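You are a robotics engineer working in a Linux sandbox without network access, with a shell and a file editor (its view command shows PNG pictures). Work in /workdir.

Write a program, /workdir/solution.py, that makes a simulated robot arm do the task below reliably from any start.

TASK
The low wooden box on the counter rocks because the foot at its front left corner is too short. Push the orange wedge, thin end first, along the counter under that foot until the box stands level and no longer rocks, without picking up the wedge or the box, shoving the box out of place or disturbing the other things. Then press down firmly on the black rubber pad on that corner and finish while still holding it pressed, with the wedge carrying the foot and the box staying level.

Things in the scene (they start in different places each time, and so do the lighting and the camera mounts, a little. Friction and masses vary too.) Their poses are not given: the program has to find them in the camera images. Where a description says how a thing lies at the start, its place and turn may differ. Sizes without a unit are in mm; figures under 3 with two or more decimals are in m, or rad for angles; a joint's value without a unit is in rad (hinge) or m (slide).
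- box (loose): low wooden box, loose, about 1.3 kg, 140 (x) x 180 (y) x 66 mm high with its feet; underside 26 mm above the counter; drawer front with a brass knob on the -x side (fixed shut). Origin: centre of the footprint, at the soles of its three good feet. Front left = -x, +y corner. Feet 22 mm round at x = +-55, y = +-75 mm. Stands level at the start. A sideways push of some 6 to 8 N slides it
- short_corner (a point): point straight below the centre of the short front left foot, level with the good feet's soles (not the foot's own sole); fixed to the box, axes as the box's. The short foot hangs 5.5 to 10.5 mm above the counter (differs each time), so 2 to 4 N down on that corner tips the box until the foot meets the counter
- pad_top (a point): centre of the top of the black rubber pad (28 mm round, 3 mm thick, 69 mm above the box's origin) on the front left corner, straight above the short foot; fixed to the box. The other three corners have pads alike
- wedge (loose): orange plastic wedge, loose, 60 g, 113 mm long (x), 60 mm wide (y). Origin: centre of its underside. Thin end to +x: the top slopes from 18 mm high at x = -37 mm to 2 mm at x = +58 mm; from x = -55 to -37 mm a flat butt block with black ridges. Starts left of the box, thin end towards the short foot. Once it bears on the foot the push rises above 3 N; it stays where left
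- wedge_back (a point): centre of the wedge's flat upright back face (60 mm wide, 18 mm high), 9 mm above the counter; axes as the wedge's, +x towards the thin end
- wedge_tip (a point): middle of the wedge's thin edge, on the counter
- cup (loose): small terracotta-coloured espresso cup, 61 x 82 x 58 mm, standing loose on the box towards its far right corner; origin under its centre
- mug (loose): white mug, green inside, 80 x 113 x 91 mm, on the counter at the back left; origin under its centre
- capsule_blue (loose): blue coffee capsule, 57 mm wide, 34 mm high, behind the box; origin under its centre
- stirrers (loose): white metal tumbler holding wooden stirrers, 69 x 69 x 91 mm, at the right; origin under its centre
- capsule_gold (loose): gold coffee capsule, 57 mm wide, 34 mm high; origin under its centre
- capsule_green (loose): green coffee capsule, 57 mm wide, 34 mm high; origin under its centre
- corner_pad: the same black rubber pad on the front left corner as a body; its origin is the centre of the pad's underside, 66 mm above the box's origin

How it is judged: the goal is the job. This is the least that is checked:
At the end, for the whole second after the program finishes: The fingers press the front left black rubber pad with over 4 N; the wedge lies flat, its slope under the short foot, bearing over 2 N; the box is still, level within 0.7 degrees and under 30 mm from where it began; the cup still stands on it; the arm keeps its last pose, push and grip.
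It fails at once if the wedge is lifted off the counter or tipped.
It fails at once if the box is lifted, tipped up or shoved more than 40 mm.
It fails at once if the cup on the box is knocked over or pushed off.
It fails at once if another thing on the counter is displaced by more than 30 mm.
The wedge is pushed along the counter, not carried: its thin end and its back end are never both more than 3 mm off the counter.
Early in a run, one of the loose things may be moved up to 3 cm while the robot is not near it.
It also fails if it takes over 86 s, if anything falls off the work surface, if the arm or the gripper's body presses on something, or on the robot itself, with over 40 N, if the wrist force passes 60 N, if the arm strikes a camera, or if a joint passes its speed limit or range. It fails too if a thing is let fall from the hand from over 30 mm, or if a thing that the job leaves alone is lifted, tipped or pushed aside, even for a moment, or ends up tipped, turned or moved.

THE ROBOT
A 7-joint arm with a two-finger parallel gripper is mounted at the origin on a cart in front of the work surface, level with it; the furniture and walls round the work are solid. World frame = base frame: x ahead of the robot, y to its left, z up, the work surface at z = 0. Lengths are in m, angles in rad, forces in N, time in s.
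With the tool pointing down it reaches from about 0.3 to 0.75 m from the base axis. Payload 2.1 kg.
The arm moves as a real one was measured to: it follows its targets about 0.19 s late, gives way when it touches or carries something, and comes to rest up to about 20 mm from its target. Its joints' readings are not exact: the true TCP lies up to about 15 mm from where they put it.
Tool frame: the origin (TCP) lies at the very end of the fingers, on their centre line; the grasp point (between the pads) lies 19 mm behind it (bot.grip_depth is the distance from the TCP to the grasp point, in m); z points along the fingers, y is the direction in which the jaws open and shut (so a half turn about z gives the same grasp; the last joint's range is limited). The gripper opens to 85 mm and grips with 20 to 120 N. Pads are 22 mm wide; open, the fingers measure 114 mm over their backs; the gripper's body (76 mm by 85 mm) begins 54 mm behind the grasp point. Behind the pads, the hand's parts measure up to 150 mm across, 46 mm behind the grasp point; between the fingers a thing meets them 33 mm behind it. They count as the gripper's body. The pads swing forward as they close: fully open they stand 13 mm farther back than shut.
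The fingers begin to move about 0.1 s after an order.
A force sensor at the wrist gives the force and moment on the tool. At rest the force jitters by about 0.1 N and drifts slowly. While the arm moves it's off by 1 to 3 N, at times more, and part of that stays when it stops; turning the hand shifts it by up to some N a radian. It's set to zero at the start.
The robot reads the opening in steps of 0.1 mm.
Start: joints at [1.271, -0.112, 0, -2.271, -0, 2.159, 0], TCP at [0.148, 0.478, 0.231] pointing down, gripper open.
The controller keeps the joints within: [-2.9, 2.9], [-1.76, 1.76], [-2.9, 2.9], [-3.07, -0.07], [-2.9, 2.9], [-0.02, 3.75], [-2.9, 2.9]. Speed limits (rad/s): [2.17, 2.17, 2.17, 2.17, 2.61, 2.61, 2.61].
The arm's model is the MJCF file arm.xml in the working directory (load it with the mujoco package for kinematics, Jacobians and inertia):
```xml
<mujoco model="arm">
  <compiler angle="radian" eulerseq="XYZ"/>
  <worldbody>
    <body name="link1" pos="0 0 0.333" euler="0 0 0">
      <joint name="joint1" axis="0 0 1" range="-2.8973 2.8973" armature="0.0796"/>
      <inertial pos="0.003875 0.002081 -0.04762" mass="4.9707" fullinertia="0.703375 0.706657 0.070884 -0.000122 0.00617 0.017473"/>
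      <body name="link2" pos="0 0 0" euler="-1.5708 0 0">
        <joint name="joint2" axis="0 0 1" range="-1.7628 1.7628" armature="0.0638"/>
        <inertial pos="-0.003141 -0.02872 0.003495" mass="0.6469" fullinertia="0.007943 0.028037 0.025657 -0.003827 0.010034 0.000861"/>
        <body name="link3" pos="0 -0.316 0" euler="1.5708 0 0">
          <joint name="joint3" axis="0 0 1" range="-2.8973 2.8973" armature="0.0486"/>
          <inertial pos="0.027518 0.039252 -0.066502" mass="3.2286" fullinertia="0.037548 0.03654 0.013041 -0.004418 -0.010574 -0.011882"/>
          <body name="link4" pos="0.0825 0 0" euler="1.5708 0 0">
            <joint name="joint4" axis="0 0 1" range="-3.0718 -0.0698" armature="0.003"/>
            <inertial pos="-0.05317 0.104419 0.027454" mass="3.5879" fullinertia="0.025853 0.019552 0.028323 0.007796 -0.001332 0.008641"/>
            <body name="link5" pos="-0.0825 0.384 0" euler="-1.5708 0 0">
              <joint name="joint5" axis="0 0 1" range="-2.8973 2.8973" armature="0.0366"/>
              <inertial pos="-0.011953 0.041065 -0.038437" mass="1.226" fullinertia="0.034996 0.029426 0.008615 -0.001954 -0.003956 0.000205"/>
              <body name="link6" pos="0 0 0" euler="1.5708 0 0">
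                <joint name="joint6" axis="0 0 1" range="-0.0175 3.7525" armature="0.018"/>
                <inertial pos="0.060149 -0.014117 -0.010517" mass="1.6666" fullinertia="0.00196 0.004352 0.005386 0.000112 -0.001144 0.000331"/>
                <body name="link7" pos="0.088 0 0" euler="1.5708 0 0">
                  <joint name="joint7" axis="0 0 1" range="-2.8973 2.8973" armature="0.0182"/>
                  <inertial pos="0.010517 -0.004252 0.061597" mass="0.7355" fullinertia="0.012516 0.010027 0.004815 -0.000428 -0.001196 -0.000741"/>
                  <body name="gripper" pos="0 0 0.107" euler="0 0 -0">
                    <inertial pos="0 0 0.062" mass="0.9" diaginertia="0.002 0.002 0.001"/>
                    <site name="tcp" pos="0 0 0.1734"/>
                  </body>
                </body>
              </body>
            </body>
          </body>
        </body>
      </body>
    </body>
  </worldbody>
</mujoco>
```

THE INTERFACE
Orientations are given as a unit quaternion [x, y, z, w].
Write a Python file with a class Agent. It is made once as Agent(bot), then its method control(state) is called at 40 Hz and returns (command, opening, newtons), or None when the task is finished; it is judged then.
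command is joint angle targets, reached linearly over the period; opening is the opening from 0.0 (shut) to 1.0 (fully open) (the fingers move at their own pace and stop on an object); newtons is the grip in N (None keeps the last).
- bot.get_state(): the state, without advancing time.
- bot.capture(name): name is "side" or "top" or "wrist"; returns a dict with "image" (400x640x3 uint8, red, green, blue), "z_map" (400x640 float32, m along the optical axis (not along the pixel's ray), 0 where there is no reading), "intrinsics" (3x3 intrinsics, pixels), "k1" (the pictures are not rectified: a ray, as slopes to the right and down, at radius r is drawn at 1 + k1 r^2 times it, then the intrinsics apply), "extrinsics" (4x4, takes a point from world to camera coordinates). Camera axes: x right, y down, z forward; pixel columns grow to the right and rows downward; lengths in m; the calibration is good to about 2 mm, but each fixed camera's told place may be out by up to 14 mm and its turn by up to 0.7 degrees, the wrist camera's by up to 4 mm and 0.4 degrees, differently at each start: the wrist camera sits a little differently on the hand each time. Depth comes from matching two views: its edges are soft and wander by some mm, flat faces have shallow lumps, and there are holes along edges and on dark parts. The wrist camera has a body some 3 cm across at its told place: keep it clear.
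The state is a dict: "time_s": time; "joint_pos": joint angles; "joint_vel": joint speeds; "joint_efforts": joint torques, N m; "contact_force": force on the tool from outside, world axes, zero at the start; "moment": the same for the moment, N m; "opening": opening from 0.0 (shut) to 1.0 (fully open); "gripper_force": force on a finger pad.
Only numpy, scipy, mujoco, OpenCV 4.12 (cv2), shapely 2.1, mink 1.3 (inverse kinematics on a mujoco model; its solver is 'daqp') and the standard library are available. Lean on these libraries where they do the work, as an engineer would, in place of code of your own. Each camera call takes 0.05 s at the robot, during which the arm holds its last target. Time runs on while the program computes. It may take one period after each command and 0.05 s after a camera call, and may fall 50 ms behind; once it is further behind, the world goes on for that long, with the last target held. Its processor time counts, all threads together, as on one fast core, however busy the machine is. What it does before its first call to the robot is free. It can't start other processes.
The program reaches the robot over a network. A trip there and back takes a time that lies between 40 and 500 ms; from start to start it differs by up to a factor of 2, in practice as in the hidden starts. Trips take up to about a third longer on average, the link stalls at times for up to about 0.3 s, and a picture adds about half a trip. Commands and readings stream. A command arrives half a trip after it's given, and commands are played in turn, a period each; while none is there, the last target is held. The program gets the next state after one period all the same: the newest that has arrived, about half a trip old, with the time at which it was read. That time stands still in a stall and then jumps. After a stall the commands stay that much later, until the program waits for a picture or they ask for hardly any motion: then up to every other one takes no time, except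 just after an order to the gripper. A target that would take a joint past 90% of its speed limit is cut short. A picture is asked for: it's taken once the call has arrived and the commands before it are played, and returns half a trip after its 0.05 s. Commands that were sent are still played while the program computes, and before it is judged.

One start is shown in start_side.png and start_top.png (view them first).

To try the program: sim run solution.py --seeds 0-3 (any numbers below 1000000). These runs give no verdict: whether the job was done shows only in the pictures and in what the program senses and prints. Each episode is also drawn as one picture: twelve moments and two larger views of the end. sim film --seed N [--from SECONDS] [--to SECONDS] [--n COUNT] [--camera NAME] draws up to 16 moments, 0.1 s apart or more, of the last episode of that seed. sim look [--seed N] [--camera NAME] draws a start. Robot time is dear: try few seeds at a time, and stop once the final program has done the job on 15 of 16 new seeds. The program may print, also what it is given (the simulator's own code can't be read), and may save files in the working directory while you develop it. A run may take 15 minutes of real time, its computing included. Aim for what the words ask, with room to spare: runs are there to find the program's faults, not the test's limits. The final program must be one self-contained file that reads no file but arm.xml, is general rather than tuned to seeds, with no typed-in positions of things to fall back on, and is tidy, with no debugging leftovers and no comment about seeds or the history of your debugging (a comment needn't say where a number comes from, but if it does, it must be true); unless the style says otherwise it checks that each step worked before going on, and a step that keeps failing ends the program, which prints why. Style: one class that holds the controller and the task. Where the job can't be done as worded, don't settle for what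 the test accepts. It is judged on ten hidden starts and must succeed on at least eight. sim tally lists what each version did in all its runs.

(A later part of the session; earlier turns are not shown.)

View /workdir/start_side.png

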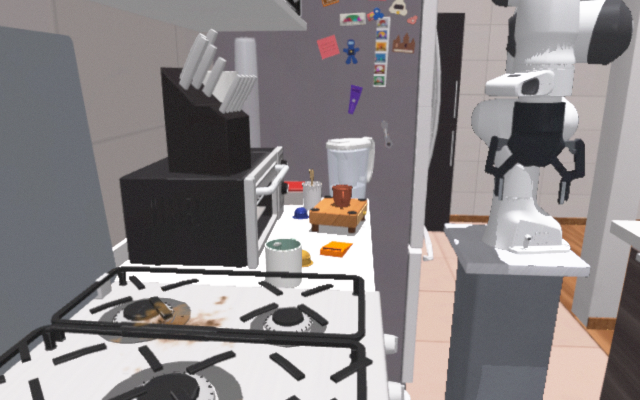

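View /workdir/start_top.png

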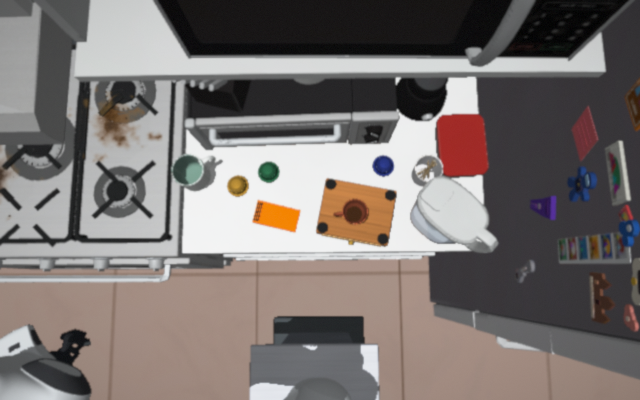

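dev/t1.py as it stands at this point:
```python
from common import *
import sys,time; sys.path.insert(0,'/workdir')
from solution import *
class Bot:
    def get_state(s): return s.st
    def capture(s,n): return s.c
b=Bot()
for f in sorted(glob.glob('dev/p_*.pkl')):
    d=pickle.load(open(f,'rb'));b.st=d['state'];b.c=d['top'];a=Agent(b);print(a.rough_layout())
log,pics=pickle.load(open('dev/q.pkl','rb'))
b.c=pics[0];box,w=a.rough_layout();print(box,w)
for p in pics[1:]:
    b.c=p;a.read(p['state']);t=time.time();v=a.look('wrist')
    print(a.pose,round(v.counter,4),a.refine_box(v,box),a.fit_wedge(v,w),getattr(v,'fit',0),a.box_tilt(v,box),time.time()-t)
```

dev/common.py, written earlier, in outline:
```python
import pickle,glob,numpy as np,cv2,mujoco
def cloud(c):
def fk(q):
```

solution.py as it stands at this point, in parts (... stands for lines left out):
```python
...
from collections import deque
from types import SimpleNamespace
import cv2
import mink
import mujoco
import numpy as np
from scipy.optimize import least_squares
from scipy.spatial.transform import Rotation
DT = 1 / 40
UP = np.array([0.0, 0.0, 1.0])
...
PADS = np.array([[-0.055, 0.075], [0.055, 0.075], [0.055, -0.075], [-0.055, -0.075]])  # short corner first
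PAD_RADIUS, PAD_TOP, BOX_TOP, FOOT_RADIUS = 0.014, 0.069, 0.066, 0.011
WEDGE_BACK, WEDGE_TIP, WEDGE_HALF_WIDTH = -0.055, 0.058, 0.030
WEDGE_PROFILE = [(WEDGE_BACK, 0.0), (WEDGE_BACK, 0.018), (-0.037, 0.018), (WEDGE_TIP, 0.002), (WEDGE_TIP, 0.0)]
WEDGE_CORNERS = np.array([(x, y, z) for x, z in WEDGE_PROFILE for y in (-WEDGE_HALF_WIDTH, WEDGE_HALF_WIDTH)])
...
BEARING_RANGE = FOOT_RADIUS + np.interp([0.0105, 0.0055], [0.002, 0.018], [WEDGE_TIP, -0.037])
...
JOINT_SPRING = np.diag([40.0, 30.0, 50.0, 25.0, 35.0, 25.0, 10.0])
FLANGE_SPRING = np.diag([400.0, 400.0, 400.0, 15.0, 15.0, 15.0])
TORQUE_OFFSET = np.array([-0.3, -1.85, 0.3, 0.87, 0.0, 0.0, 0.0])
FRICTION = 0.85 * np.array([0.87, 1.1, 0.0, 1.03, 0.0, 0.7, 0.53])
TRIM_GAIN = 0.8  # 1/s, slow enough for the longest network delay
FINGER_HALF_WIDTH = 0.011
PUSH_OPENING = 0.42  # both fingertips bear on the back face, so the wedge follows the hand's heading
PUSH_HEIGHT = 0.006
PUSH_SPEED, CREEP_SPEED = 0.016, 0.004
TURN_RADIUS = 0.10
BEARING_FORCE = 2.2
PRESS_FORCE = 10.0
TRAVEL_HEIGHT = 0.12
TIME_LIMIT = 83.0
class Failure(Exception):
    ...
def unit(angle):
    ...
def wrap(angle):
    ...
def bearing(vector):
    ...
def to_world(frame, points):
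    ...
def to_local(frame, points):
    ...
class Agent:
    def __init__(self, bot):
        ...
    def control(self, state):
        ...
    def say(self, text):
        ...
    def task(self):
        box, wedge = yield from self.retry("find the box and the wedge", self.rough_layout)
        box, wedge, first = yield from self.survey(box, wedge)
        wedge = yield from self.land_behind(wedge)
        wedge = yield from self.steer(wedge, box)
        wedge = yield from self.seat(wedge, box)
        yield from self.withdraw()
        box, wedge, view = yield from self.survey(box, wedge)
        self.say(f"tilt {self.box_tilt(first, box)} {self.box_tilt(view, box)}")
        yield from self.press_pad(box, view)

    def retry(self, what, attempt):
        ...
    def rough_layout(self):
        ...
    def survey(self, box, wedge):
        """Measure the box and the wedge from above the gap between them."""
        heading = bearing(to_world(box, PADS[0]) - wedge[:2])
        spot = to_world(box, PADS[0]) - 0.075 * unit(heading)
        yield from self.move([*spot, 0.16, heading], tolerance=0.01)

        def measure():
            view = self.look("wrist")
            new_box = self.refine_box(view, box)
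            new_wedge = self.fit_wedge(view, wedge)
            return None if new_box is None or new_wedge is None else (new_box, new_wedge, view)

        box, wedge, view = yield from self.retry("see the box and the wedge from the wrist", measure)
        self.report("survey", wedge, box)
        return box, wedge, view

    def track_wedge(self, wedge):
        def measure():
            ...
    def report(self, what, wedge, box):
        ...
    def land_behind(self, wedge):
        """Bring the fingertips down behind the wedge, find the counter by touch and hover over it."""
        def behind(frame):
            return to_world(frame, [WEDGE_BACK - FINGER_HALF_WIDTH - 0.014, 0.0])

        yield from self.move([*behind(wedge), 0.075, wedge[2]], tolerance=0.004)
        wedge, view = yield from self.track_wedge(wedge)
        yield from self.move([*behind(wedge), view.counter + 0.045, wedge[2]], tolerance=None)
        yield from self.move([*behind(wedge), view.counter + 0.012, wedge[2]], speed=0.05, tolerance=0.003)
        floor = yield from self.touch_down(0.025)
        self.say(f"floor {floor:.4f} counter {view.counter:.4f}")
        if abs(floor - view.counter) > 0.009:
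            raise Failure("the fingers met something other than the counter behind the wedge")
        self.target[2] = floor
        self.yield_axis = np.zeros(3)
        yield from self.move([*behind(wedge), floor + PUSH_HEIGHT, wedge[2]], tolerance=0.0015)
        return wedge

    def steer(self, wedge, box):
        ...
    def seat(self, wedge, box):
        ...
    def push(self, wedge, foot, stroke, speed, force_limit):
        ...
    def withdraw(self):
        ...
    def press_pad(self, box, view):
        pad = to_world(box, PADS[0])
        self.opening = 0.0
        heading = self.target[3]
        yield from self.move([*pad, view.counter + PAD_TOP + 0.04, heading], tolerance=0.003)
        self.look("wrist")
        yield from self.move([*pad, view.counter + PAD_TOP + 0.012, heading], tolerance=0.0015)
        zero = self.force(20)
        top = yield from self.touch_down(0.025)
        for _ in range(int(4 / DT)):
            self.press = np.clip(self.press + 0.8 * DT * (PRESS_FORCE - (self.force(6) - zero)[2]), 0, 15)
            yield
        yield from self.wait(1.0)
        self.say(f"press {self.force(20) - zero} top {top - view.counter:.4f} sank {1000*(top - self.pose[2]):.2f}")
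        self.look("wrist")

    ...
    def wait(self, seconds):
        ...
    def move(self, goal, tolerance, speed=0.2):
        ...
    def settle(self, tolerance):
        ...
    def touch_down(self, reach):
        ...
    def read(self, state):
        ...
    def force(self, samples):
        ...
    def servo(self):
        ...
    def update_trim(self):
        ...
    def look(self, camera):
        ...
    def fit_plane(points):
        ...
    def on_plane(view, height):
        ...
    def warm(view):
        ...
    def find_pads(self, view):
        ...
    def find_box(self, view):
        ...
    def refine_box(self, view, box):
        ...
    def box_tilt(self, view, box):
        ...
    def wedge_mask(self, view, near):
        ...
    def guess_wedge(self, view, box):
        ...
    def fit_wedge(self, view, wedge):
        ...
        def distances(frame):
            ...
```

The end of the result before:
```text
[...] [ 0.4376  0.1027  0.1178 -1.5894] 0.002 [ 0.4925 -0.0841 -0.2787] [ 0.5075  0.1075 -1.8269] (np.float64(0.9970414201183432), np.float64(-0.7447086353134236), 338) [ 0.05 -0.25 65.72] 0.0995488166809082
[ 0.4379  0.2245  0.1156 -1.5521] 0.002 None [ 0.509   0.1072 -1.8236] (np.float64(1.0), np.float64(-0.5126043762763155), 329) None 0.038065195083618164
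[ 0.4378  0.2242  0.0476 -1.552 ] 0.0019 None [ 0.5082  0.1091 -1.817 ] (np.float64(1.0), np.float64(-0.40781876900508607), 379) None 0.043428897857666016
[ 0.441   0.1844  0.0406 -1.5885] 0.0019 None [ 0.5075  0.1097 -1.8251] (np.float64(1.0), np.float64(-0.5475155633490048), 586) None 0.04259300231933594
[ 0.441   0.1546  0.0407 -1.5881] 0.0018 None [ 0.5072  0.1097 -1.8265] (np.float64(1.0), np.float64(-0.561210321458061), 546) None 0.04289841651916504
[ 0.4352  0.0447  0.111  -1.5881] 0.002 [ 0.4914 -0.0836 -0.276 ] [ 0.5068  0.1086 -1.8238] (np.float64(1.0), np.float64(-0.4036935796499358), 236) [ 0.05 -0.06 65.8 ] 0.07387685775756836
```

```bash
cd /workdir; cat >> dev/t1.py <<'E'
rows=[]
for p in pics[1:]:
    b.c=p;a.read(p['state']);v=a.look('wrist');P=cloud(p)
    m=(np.abs(v.points[...,2])<.003)&(v.hsv[...,1]<60)
    print(np.degrees(a.fit_plane(P[m])[:2]), fk(p['state']['joint_pos'])[:3,2])
    z=np.nan_to_num(v.points[...,2]);z=np.where(z>.05,z-.066,z)
    rows.append(cv2.applyColorMap(np.uint8(np.clip(z*40000+128,0,255)),cv2.COLORMAP_TURBO))
cv2.imwrite('dev/a.png',np.vstack([np.hstack(rows[:3]),np.hstack(rows[4:])]))
E
python dev/t1.py | tail -7
```

View /workdir/dev/a.png

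```text
[ 0.4968 -0.973 ] [-0.0147 -0.0009 -0.9999]
[ 0.4306 -0.8206] [-0.0181 -0.0034 -0.9998]
[ 0.6758 -0.7802] [ 0.0021  0.0007 -1.    ]
[ 0.6186 -0.6882] [-0.0136 -0.0086 -0.9999]
[ 0.5408 -0.69  ] [-0.0199 -0.0098 -0.9998]
[ 0.4764 -0.674 ] [-0.021  -0.0086 -0.9997]
[ 0.3034 -0.7754] [-0.0079 -0.0002 -1.    ]
```

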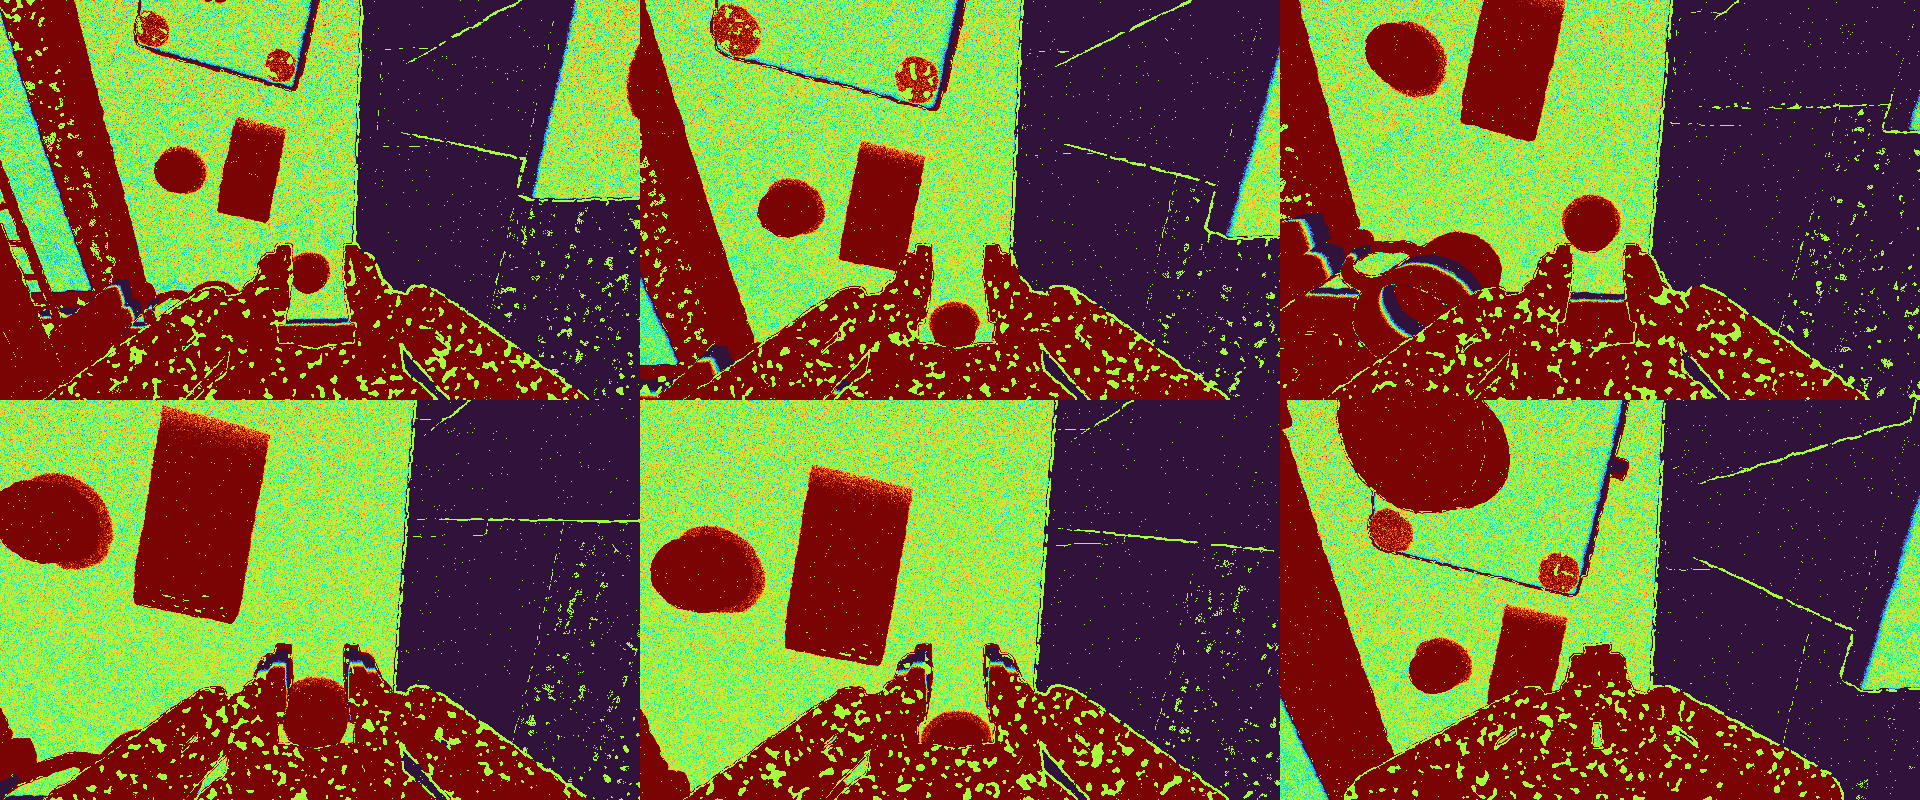

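```bash
cd /workdir; python - <<'E'
s=open('solution.py').read()
s=s.replace("""        wedge = yield from self.land_behind(wedge)
""","""        seen = yield from self.land_behind(wedge)
        self.say(f"drift {1000*(seen-wedge)}")
        box[:2] += seen[:2] - wedge[:2]
        wedge = seen
""").replace("""tolerance=0.0015)
        return wedge
""","""tolerance=0.0015)
        wedge, _ = yield from self.track_wedge(wedge)
        return wedge
""").replace("[*spot, 0.16, heading]","[*spot, 0.14, heading]")
open('solution.py','w').write(s)
E
cat > dev/wrap.py <<'E'

import pickle as _p, time as _t
_A=Agent
class _Bot:
    def __init__(s,b): s.b=b; s.pics=[]
    def get_state(s): return s.b.get_state()
    def capture(s,n):
        c=s.b.capture(n); s.pics.append(dict(c,name=n,state=s.a.state)); return c
class Agent(_A):
    def __init__(s,bot):
        b=_Bot(bot);b.a=s;s.log=[];super().__init__(b)
    def control(s,st):
        r=super().control(st)
        s.log.append((st,s.target.copy(),s.trim.copy(),s.pose.copy(),s.slip.copy()))
        if r is None:
            fn='/workdir/dev/r_%d.pkl'%(_t.time_ns()//1000%10**9);_p.dump((s.log,s.bot.pics),open(fn,'wb'));print(fn)
        return r
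E
cat > dev/go.sh <<'E'
cd /workdir; cat solution.py dev/wrap.py > dev/logged.py; sim run dev/logged.py --seeds $1
E
cat > dev/pl.py <<'E'
from common import *
from common import _d
import sys
log,pics=pickle.load(open(sys.argv[1],'rb'))
if len(sys.argv)>2: log=[l for l in log if float(sys.argv[2])<l[0]['time_s']<float(sys.argv[3])]
t=np.array([l[0]['time_s'] for l in log]);R,Tr,P=[np.array([l[i] for l in log]) for i in(1,2,3)]
tau=[]
for l in log: fk(l[0]['joint_pos']);tau.append(l[0]['joint_efforts']-_d.qfrc_bias)
plot(t,[('pose',(P-P[-1])[:,:3]*1e3),('err mm',np.clip((P-R)*[1e3,1e3,1e3,57],-10,10)),('trim',Tr*[1e3,1e3,1e3,57]),('F',[l[0]['contact_force'] for l in log]),('tau',np.clip(tau,-4,4))],'dev/b.png')
ims=[p['image'] for p in pics];ims+=[ims[0]*0]*(-len(ims)%4)
cv2.imwrite('dev/c.png',cv2.resize(np.vstack([np.hstack(ims[i:i+4]) for i in range(0,len(ims),4)]),None,fx=.75,fy=.75,interpolation=cv2.INTER_AREA)[...,::-1])
E
bash dev/go.sh 0
```

```text
seed 0: ran (53.64 s, 0.05 s of it while the program computed)
  peaks (forces smoothed over 0.04 s; joint_speed as a share of its limit): {'wrist_N': 10.08, 'joint_speed': 0.27}
  printed:
    [ 4.4 s] survey: foot 113.4 mm ahead of the wedge's centre, -19.9 mm aside
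    [12.7 s] floor 0.0059 counter 0.0021
    [15.3 s] drift [-0.47110073  2.47476205 -3.14496644]
    [15.3 s] pushing: foot 113.4 mm ahead of the wedge's centre, -19.6 mm aside
    [15.3 s] hand in wedge [-79.6330887    1.99676287] -0.0 z 0.0019 0.0107
    [20.0 s] push force 0.3
    [20.0 s] pushing: foot 83.6 mm ahead of the wedge's centre, -1.8 mm aside
    [20.0 s] hand in wedge [-65.84257306   1.3964879 ] 0.1 z 0.0019 0.0120
    [23.4 s] push force 0.0
    [23.4 s] pushing: foot 52.9 mm ahead of the wedge's centre, 0.5 mm aside
    [23.4 s] hand in wedge [-66.36538324   1.47310796] 0.2 z 0.0019 0.0124
    [34.4 s] push force 3.1
    [34.4 s] seated: foot 20.9 mm ahead of the wedge's centre, -0.2 mm aside
    [38.2 s] survey: foot 20.2 mm ahead of the wedge's centre, -1.3 mm aside
    [38.2 s] tilt [-0.000e+00 -3.000e-02  6.588e+01] [-3.000e-02 -5.000e-02  6.596e+01]
    [51.6 s] press [-1.24931764  0.11220488  9.90215491] top 0.0667 sank 0.71
    /workdir/dev/r_374244976.pkl
seed 0 drawn, picture: /workdir/pics/film_6_0.png
1 run
```

```bash
cd /workdir; python dev/pl.py dev/r_374244976.pkl
```

View /workdir/dev/b.png

View /workdir/dev/c.png

View /workdir/pics/film_6_0.png

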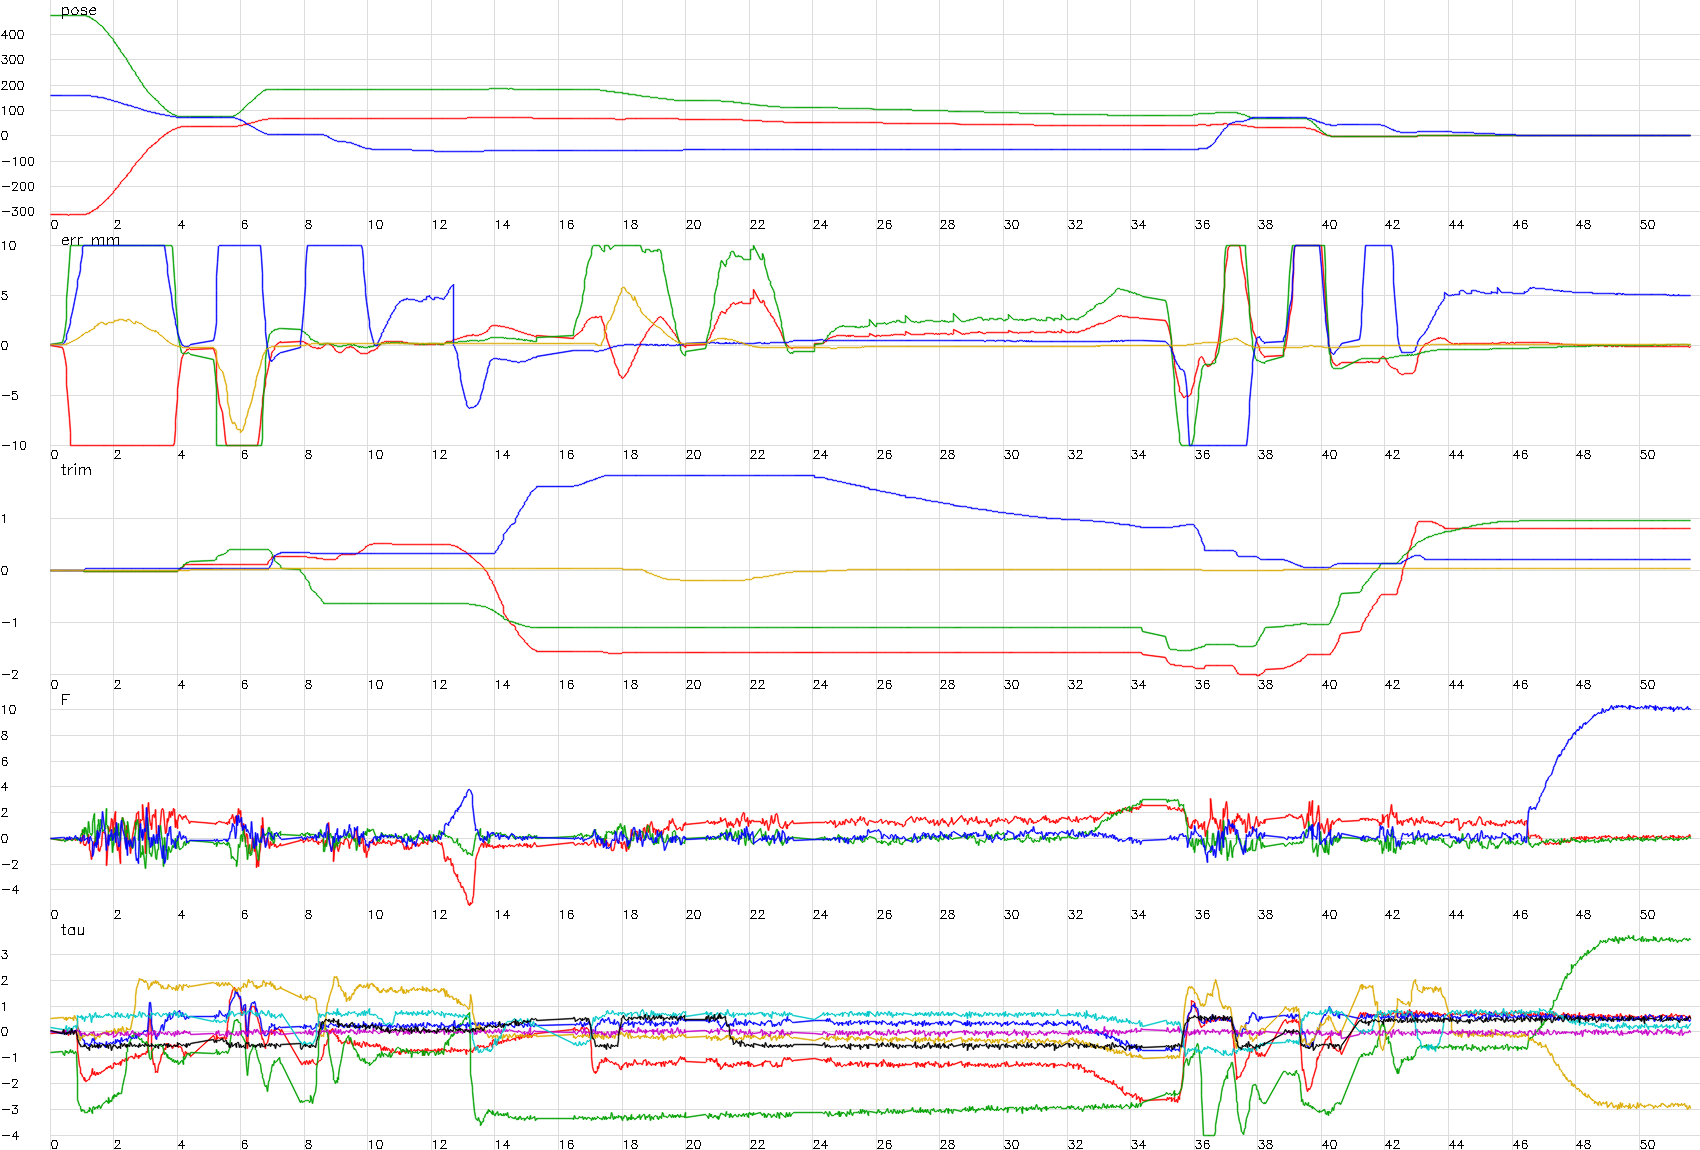

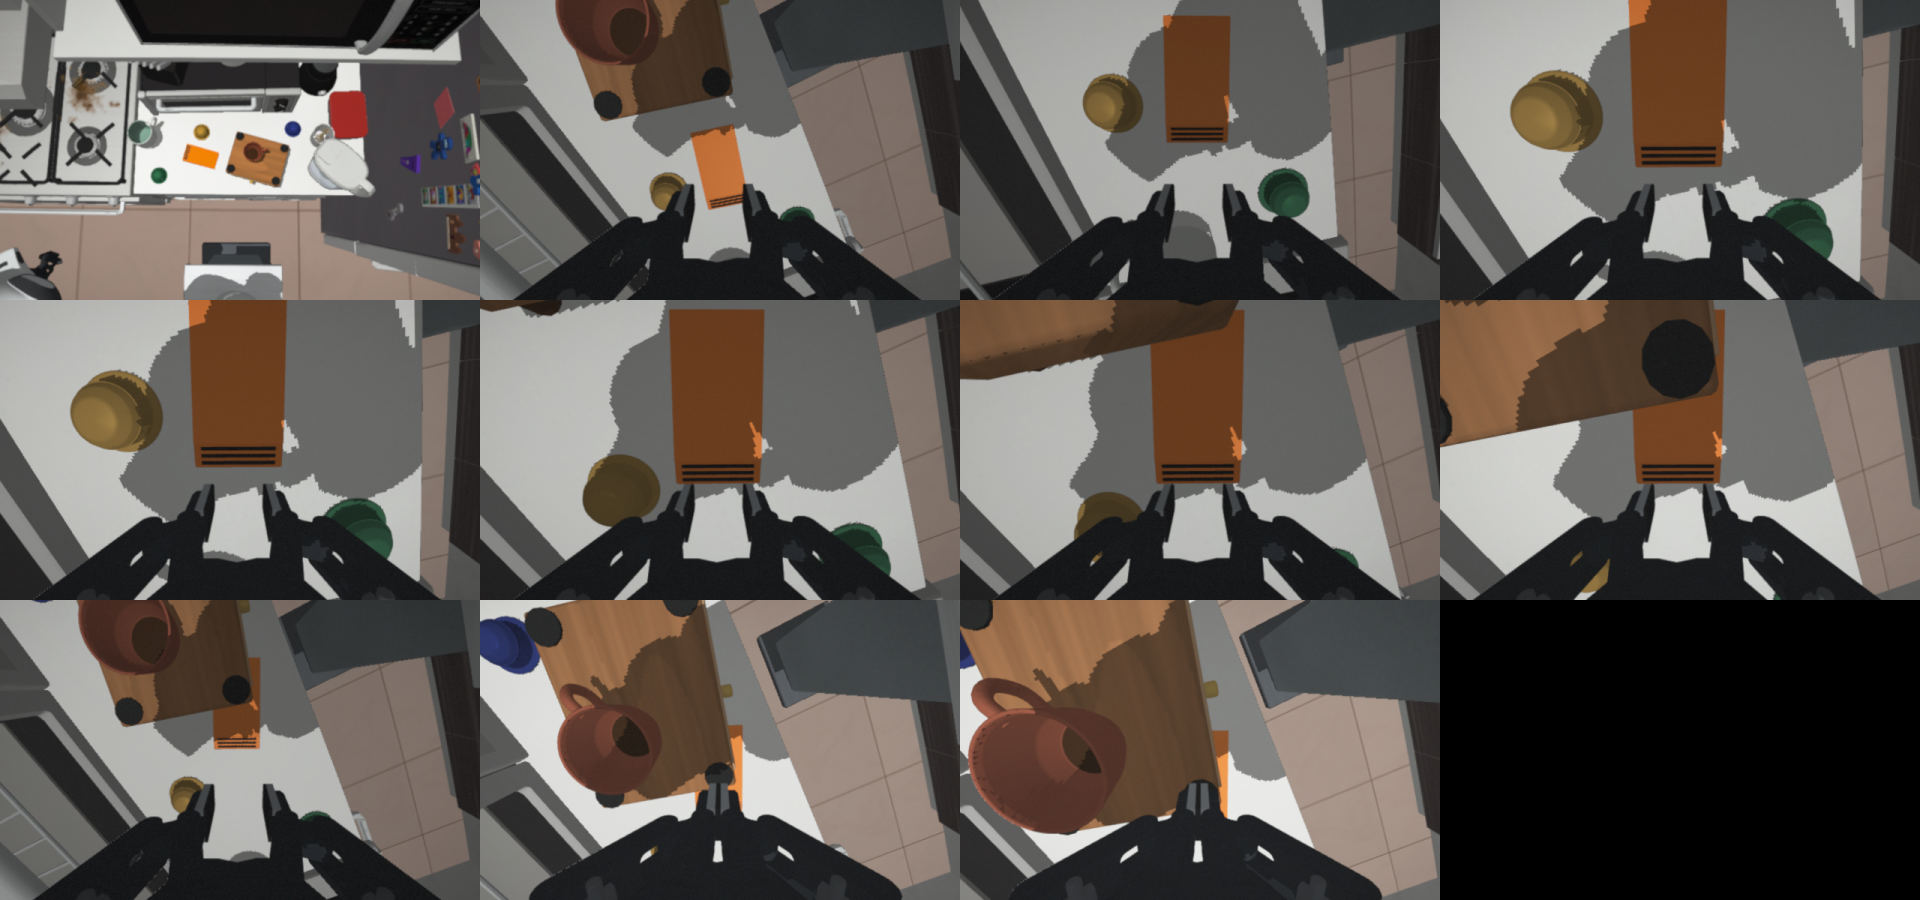

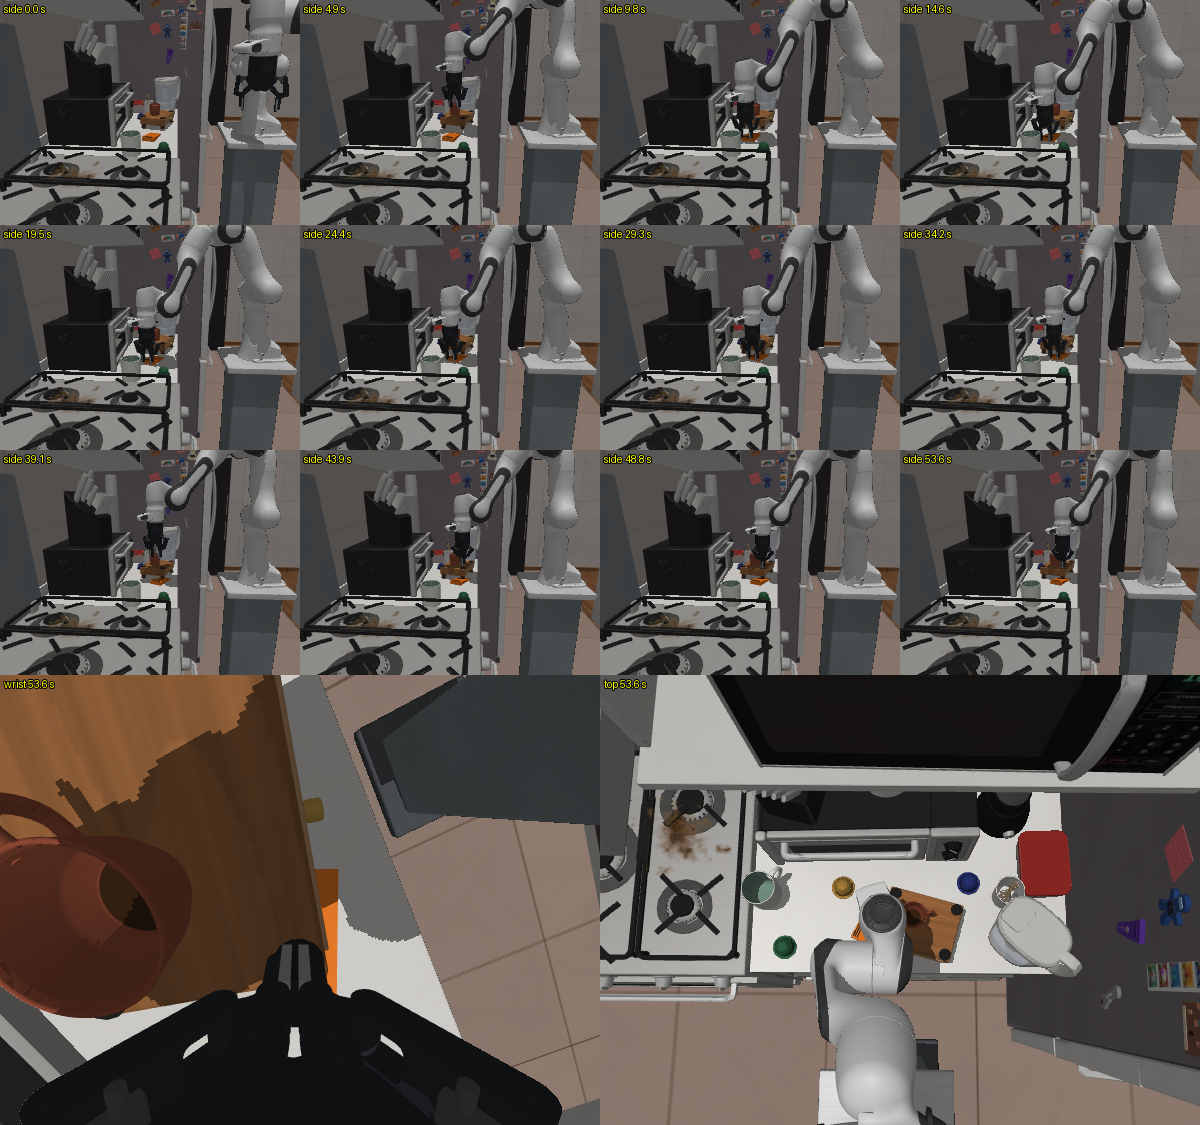

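```bash
cd /workdir; sim film --seed 0 --from 13 --to 21 --n 4 --camera top; sim film --seed 0 --from 13 --to 21 --n 4 --camera side; sim tally; ls -t pics | head -3
```

```text
picture: /workdir/pics/part_0_0.png
picture: /workdir/pics/part_1_0.png
version 1, dev/probe.py: 4 runs, on seeds 0-3; peak wrist force 0 N, highest fall 0 mm, largest shift of a thing to be left alone 0 mm
version 2, dev/probe2.py: 1 runs, on seeds 0; peak wrist force 1 N, highest fall 0 mm, largest shift of a thing to be left alone 0 mm
version 3, dev/logged.py: 1 runs, on seeds 0; peak wrist force 10 N, highest fall 0 mm, largest shift of a thing to be left alone 0 mm
The program as it stands hasn't run.
part_1_0.png
part_0_0.png
film_6_0.png
```

View /workdir/pics/part_0_0.png

View /workdir/pics/part_1_0.png

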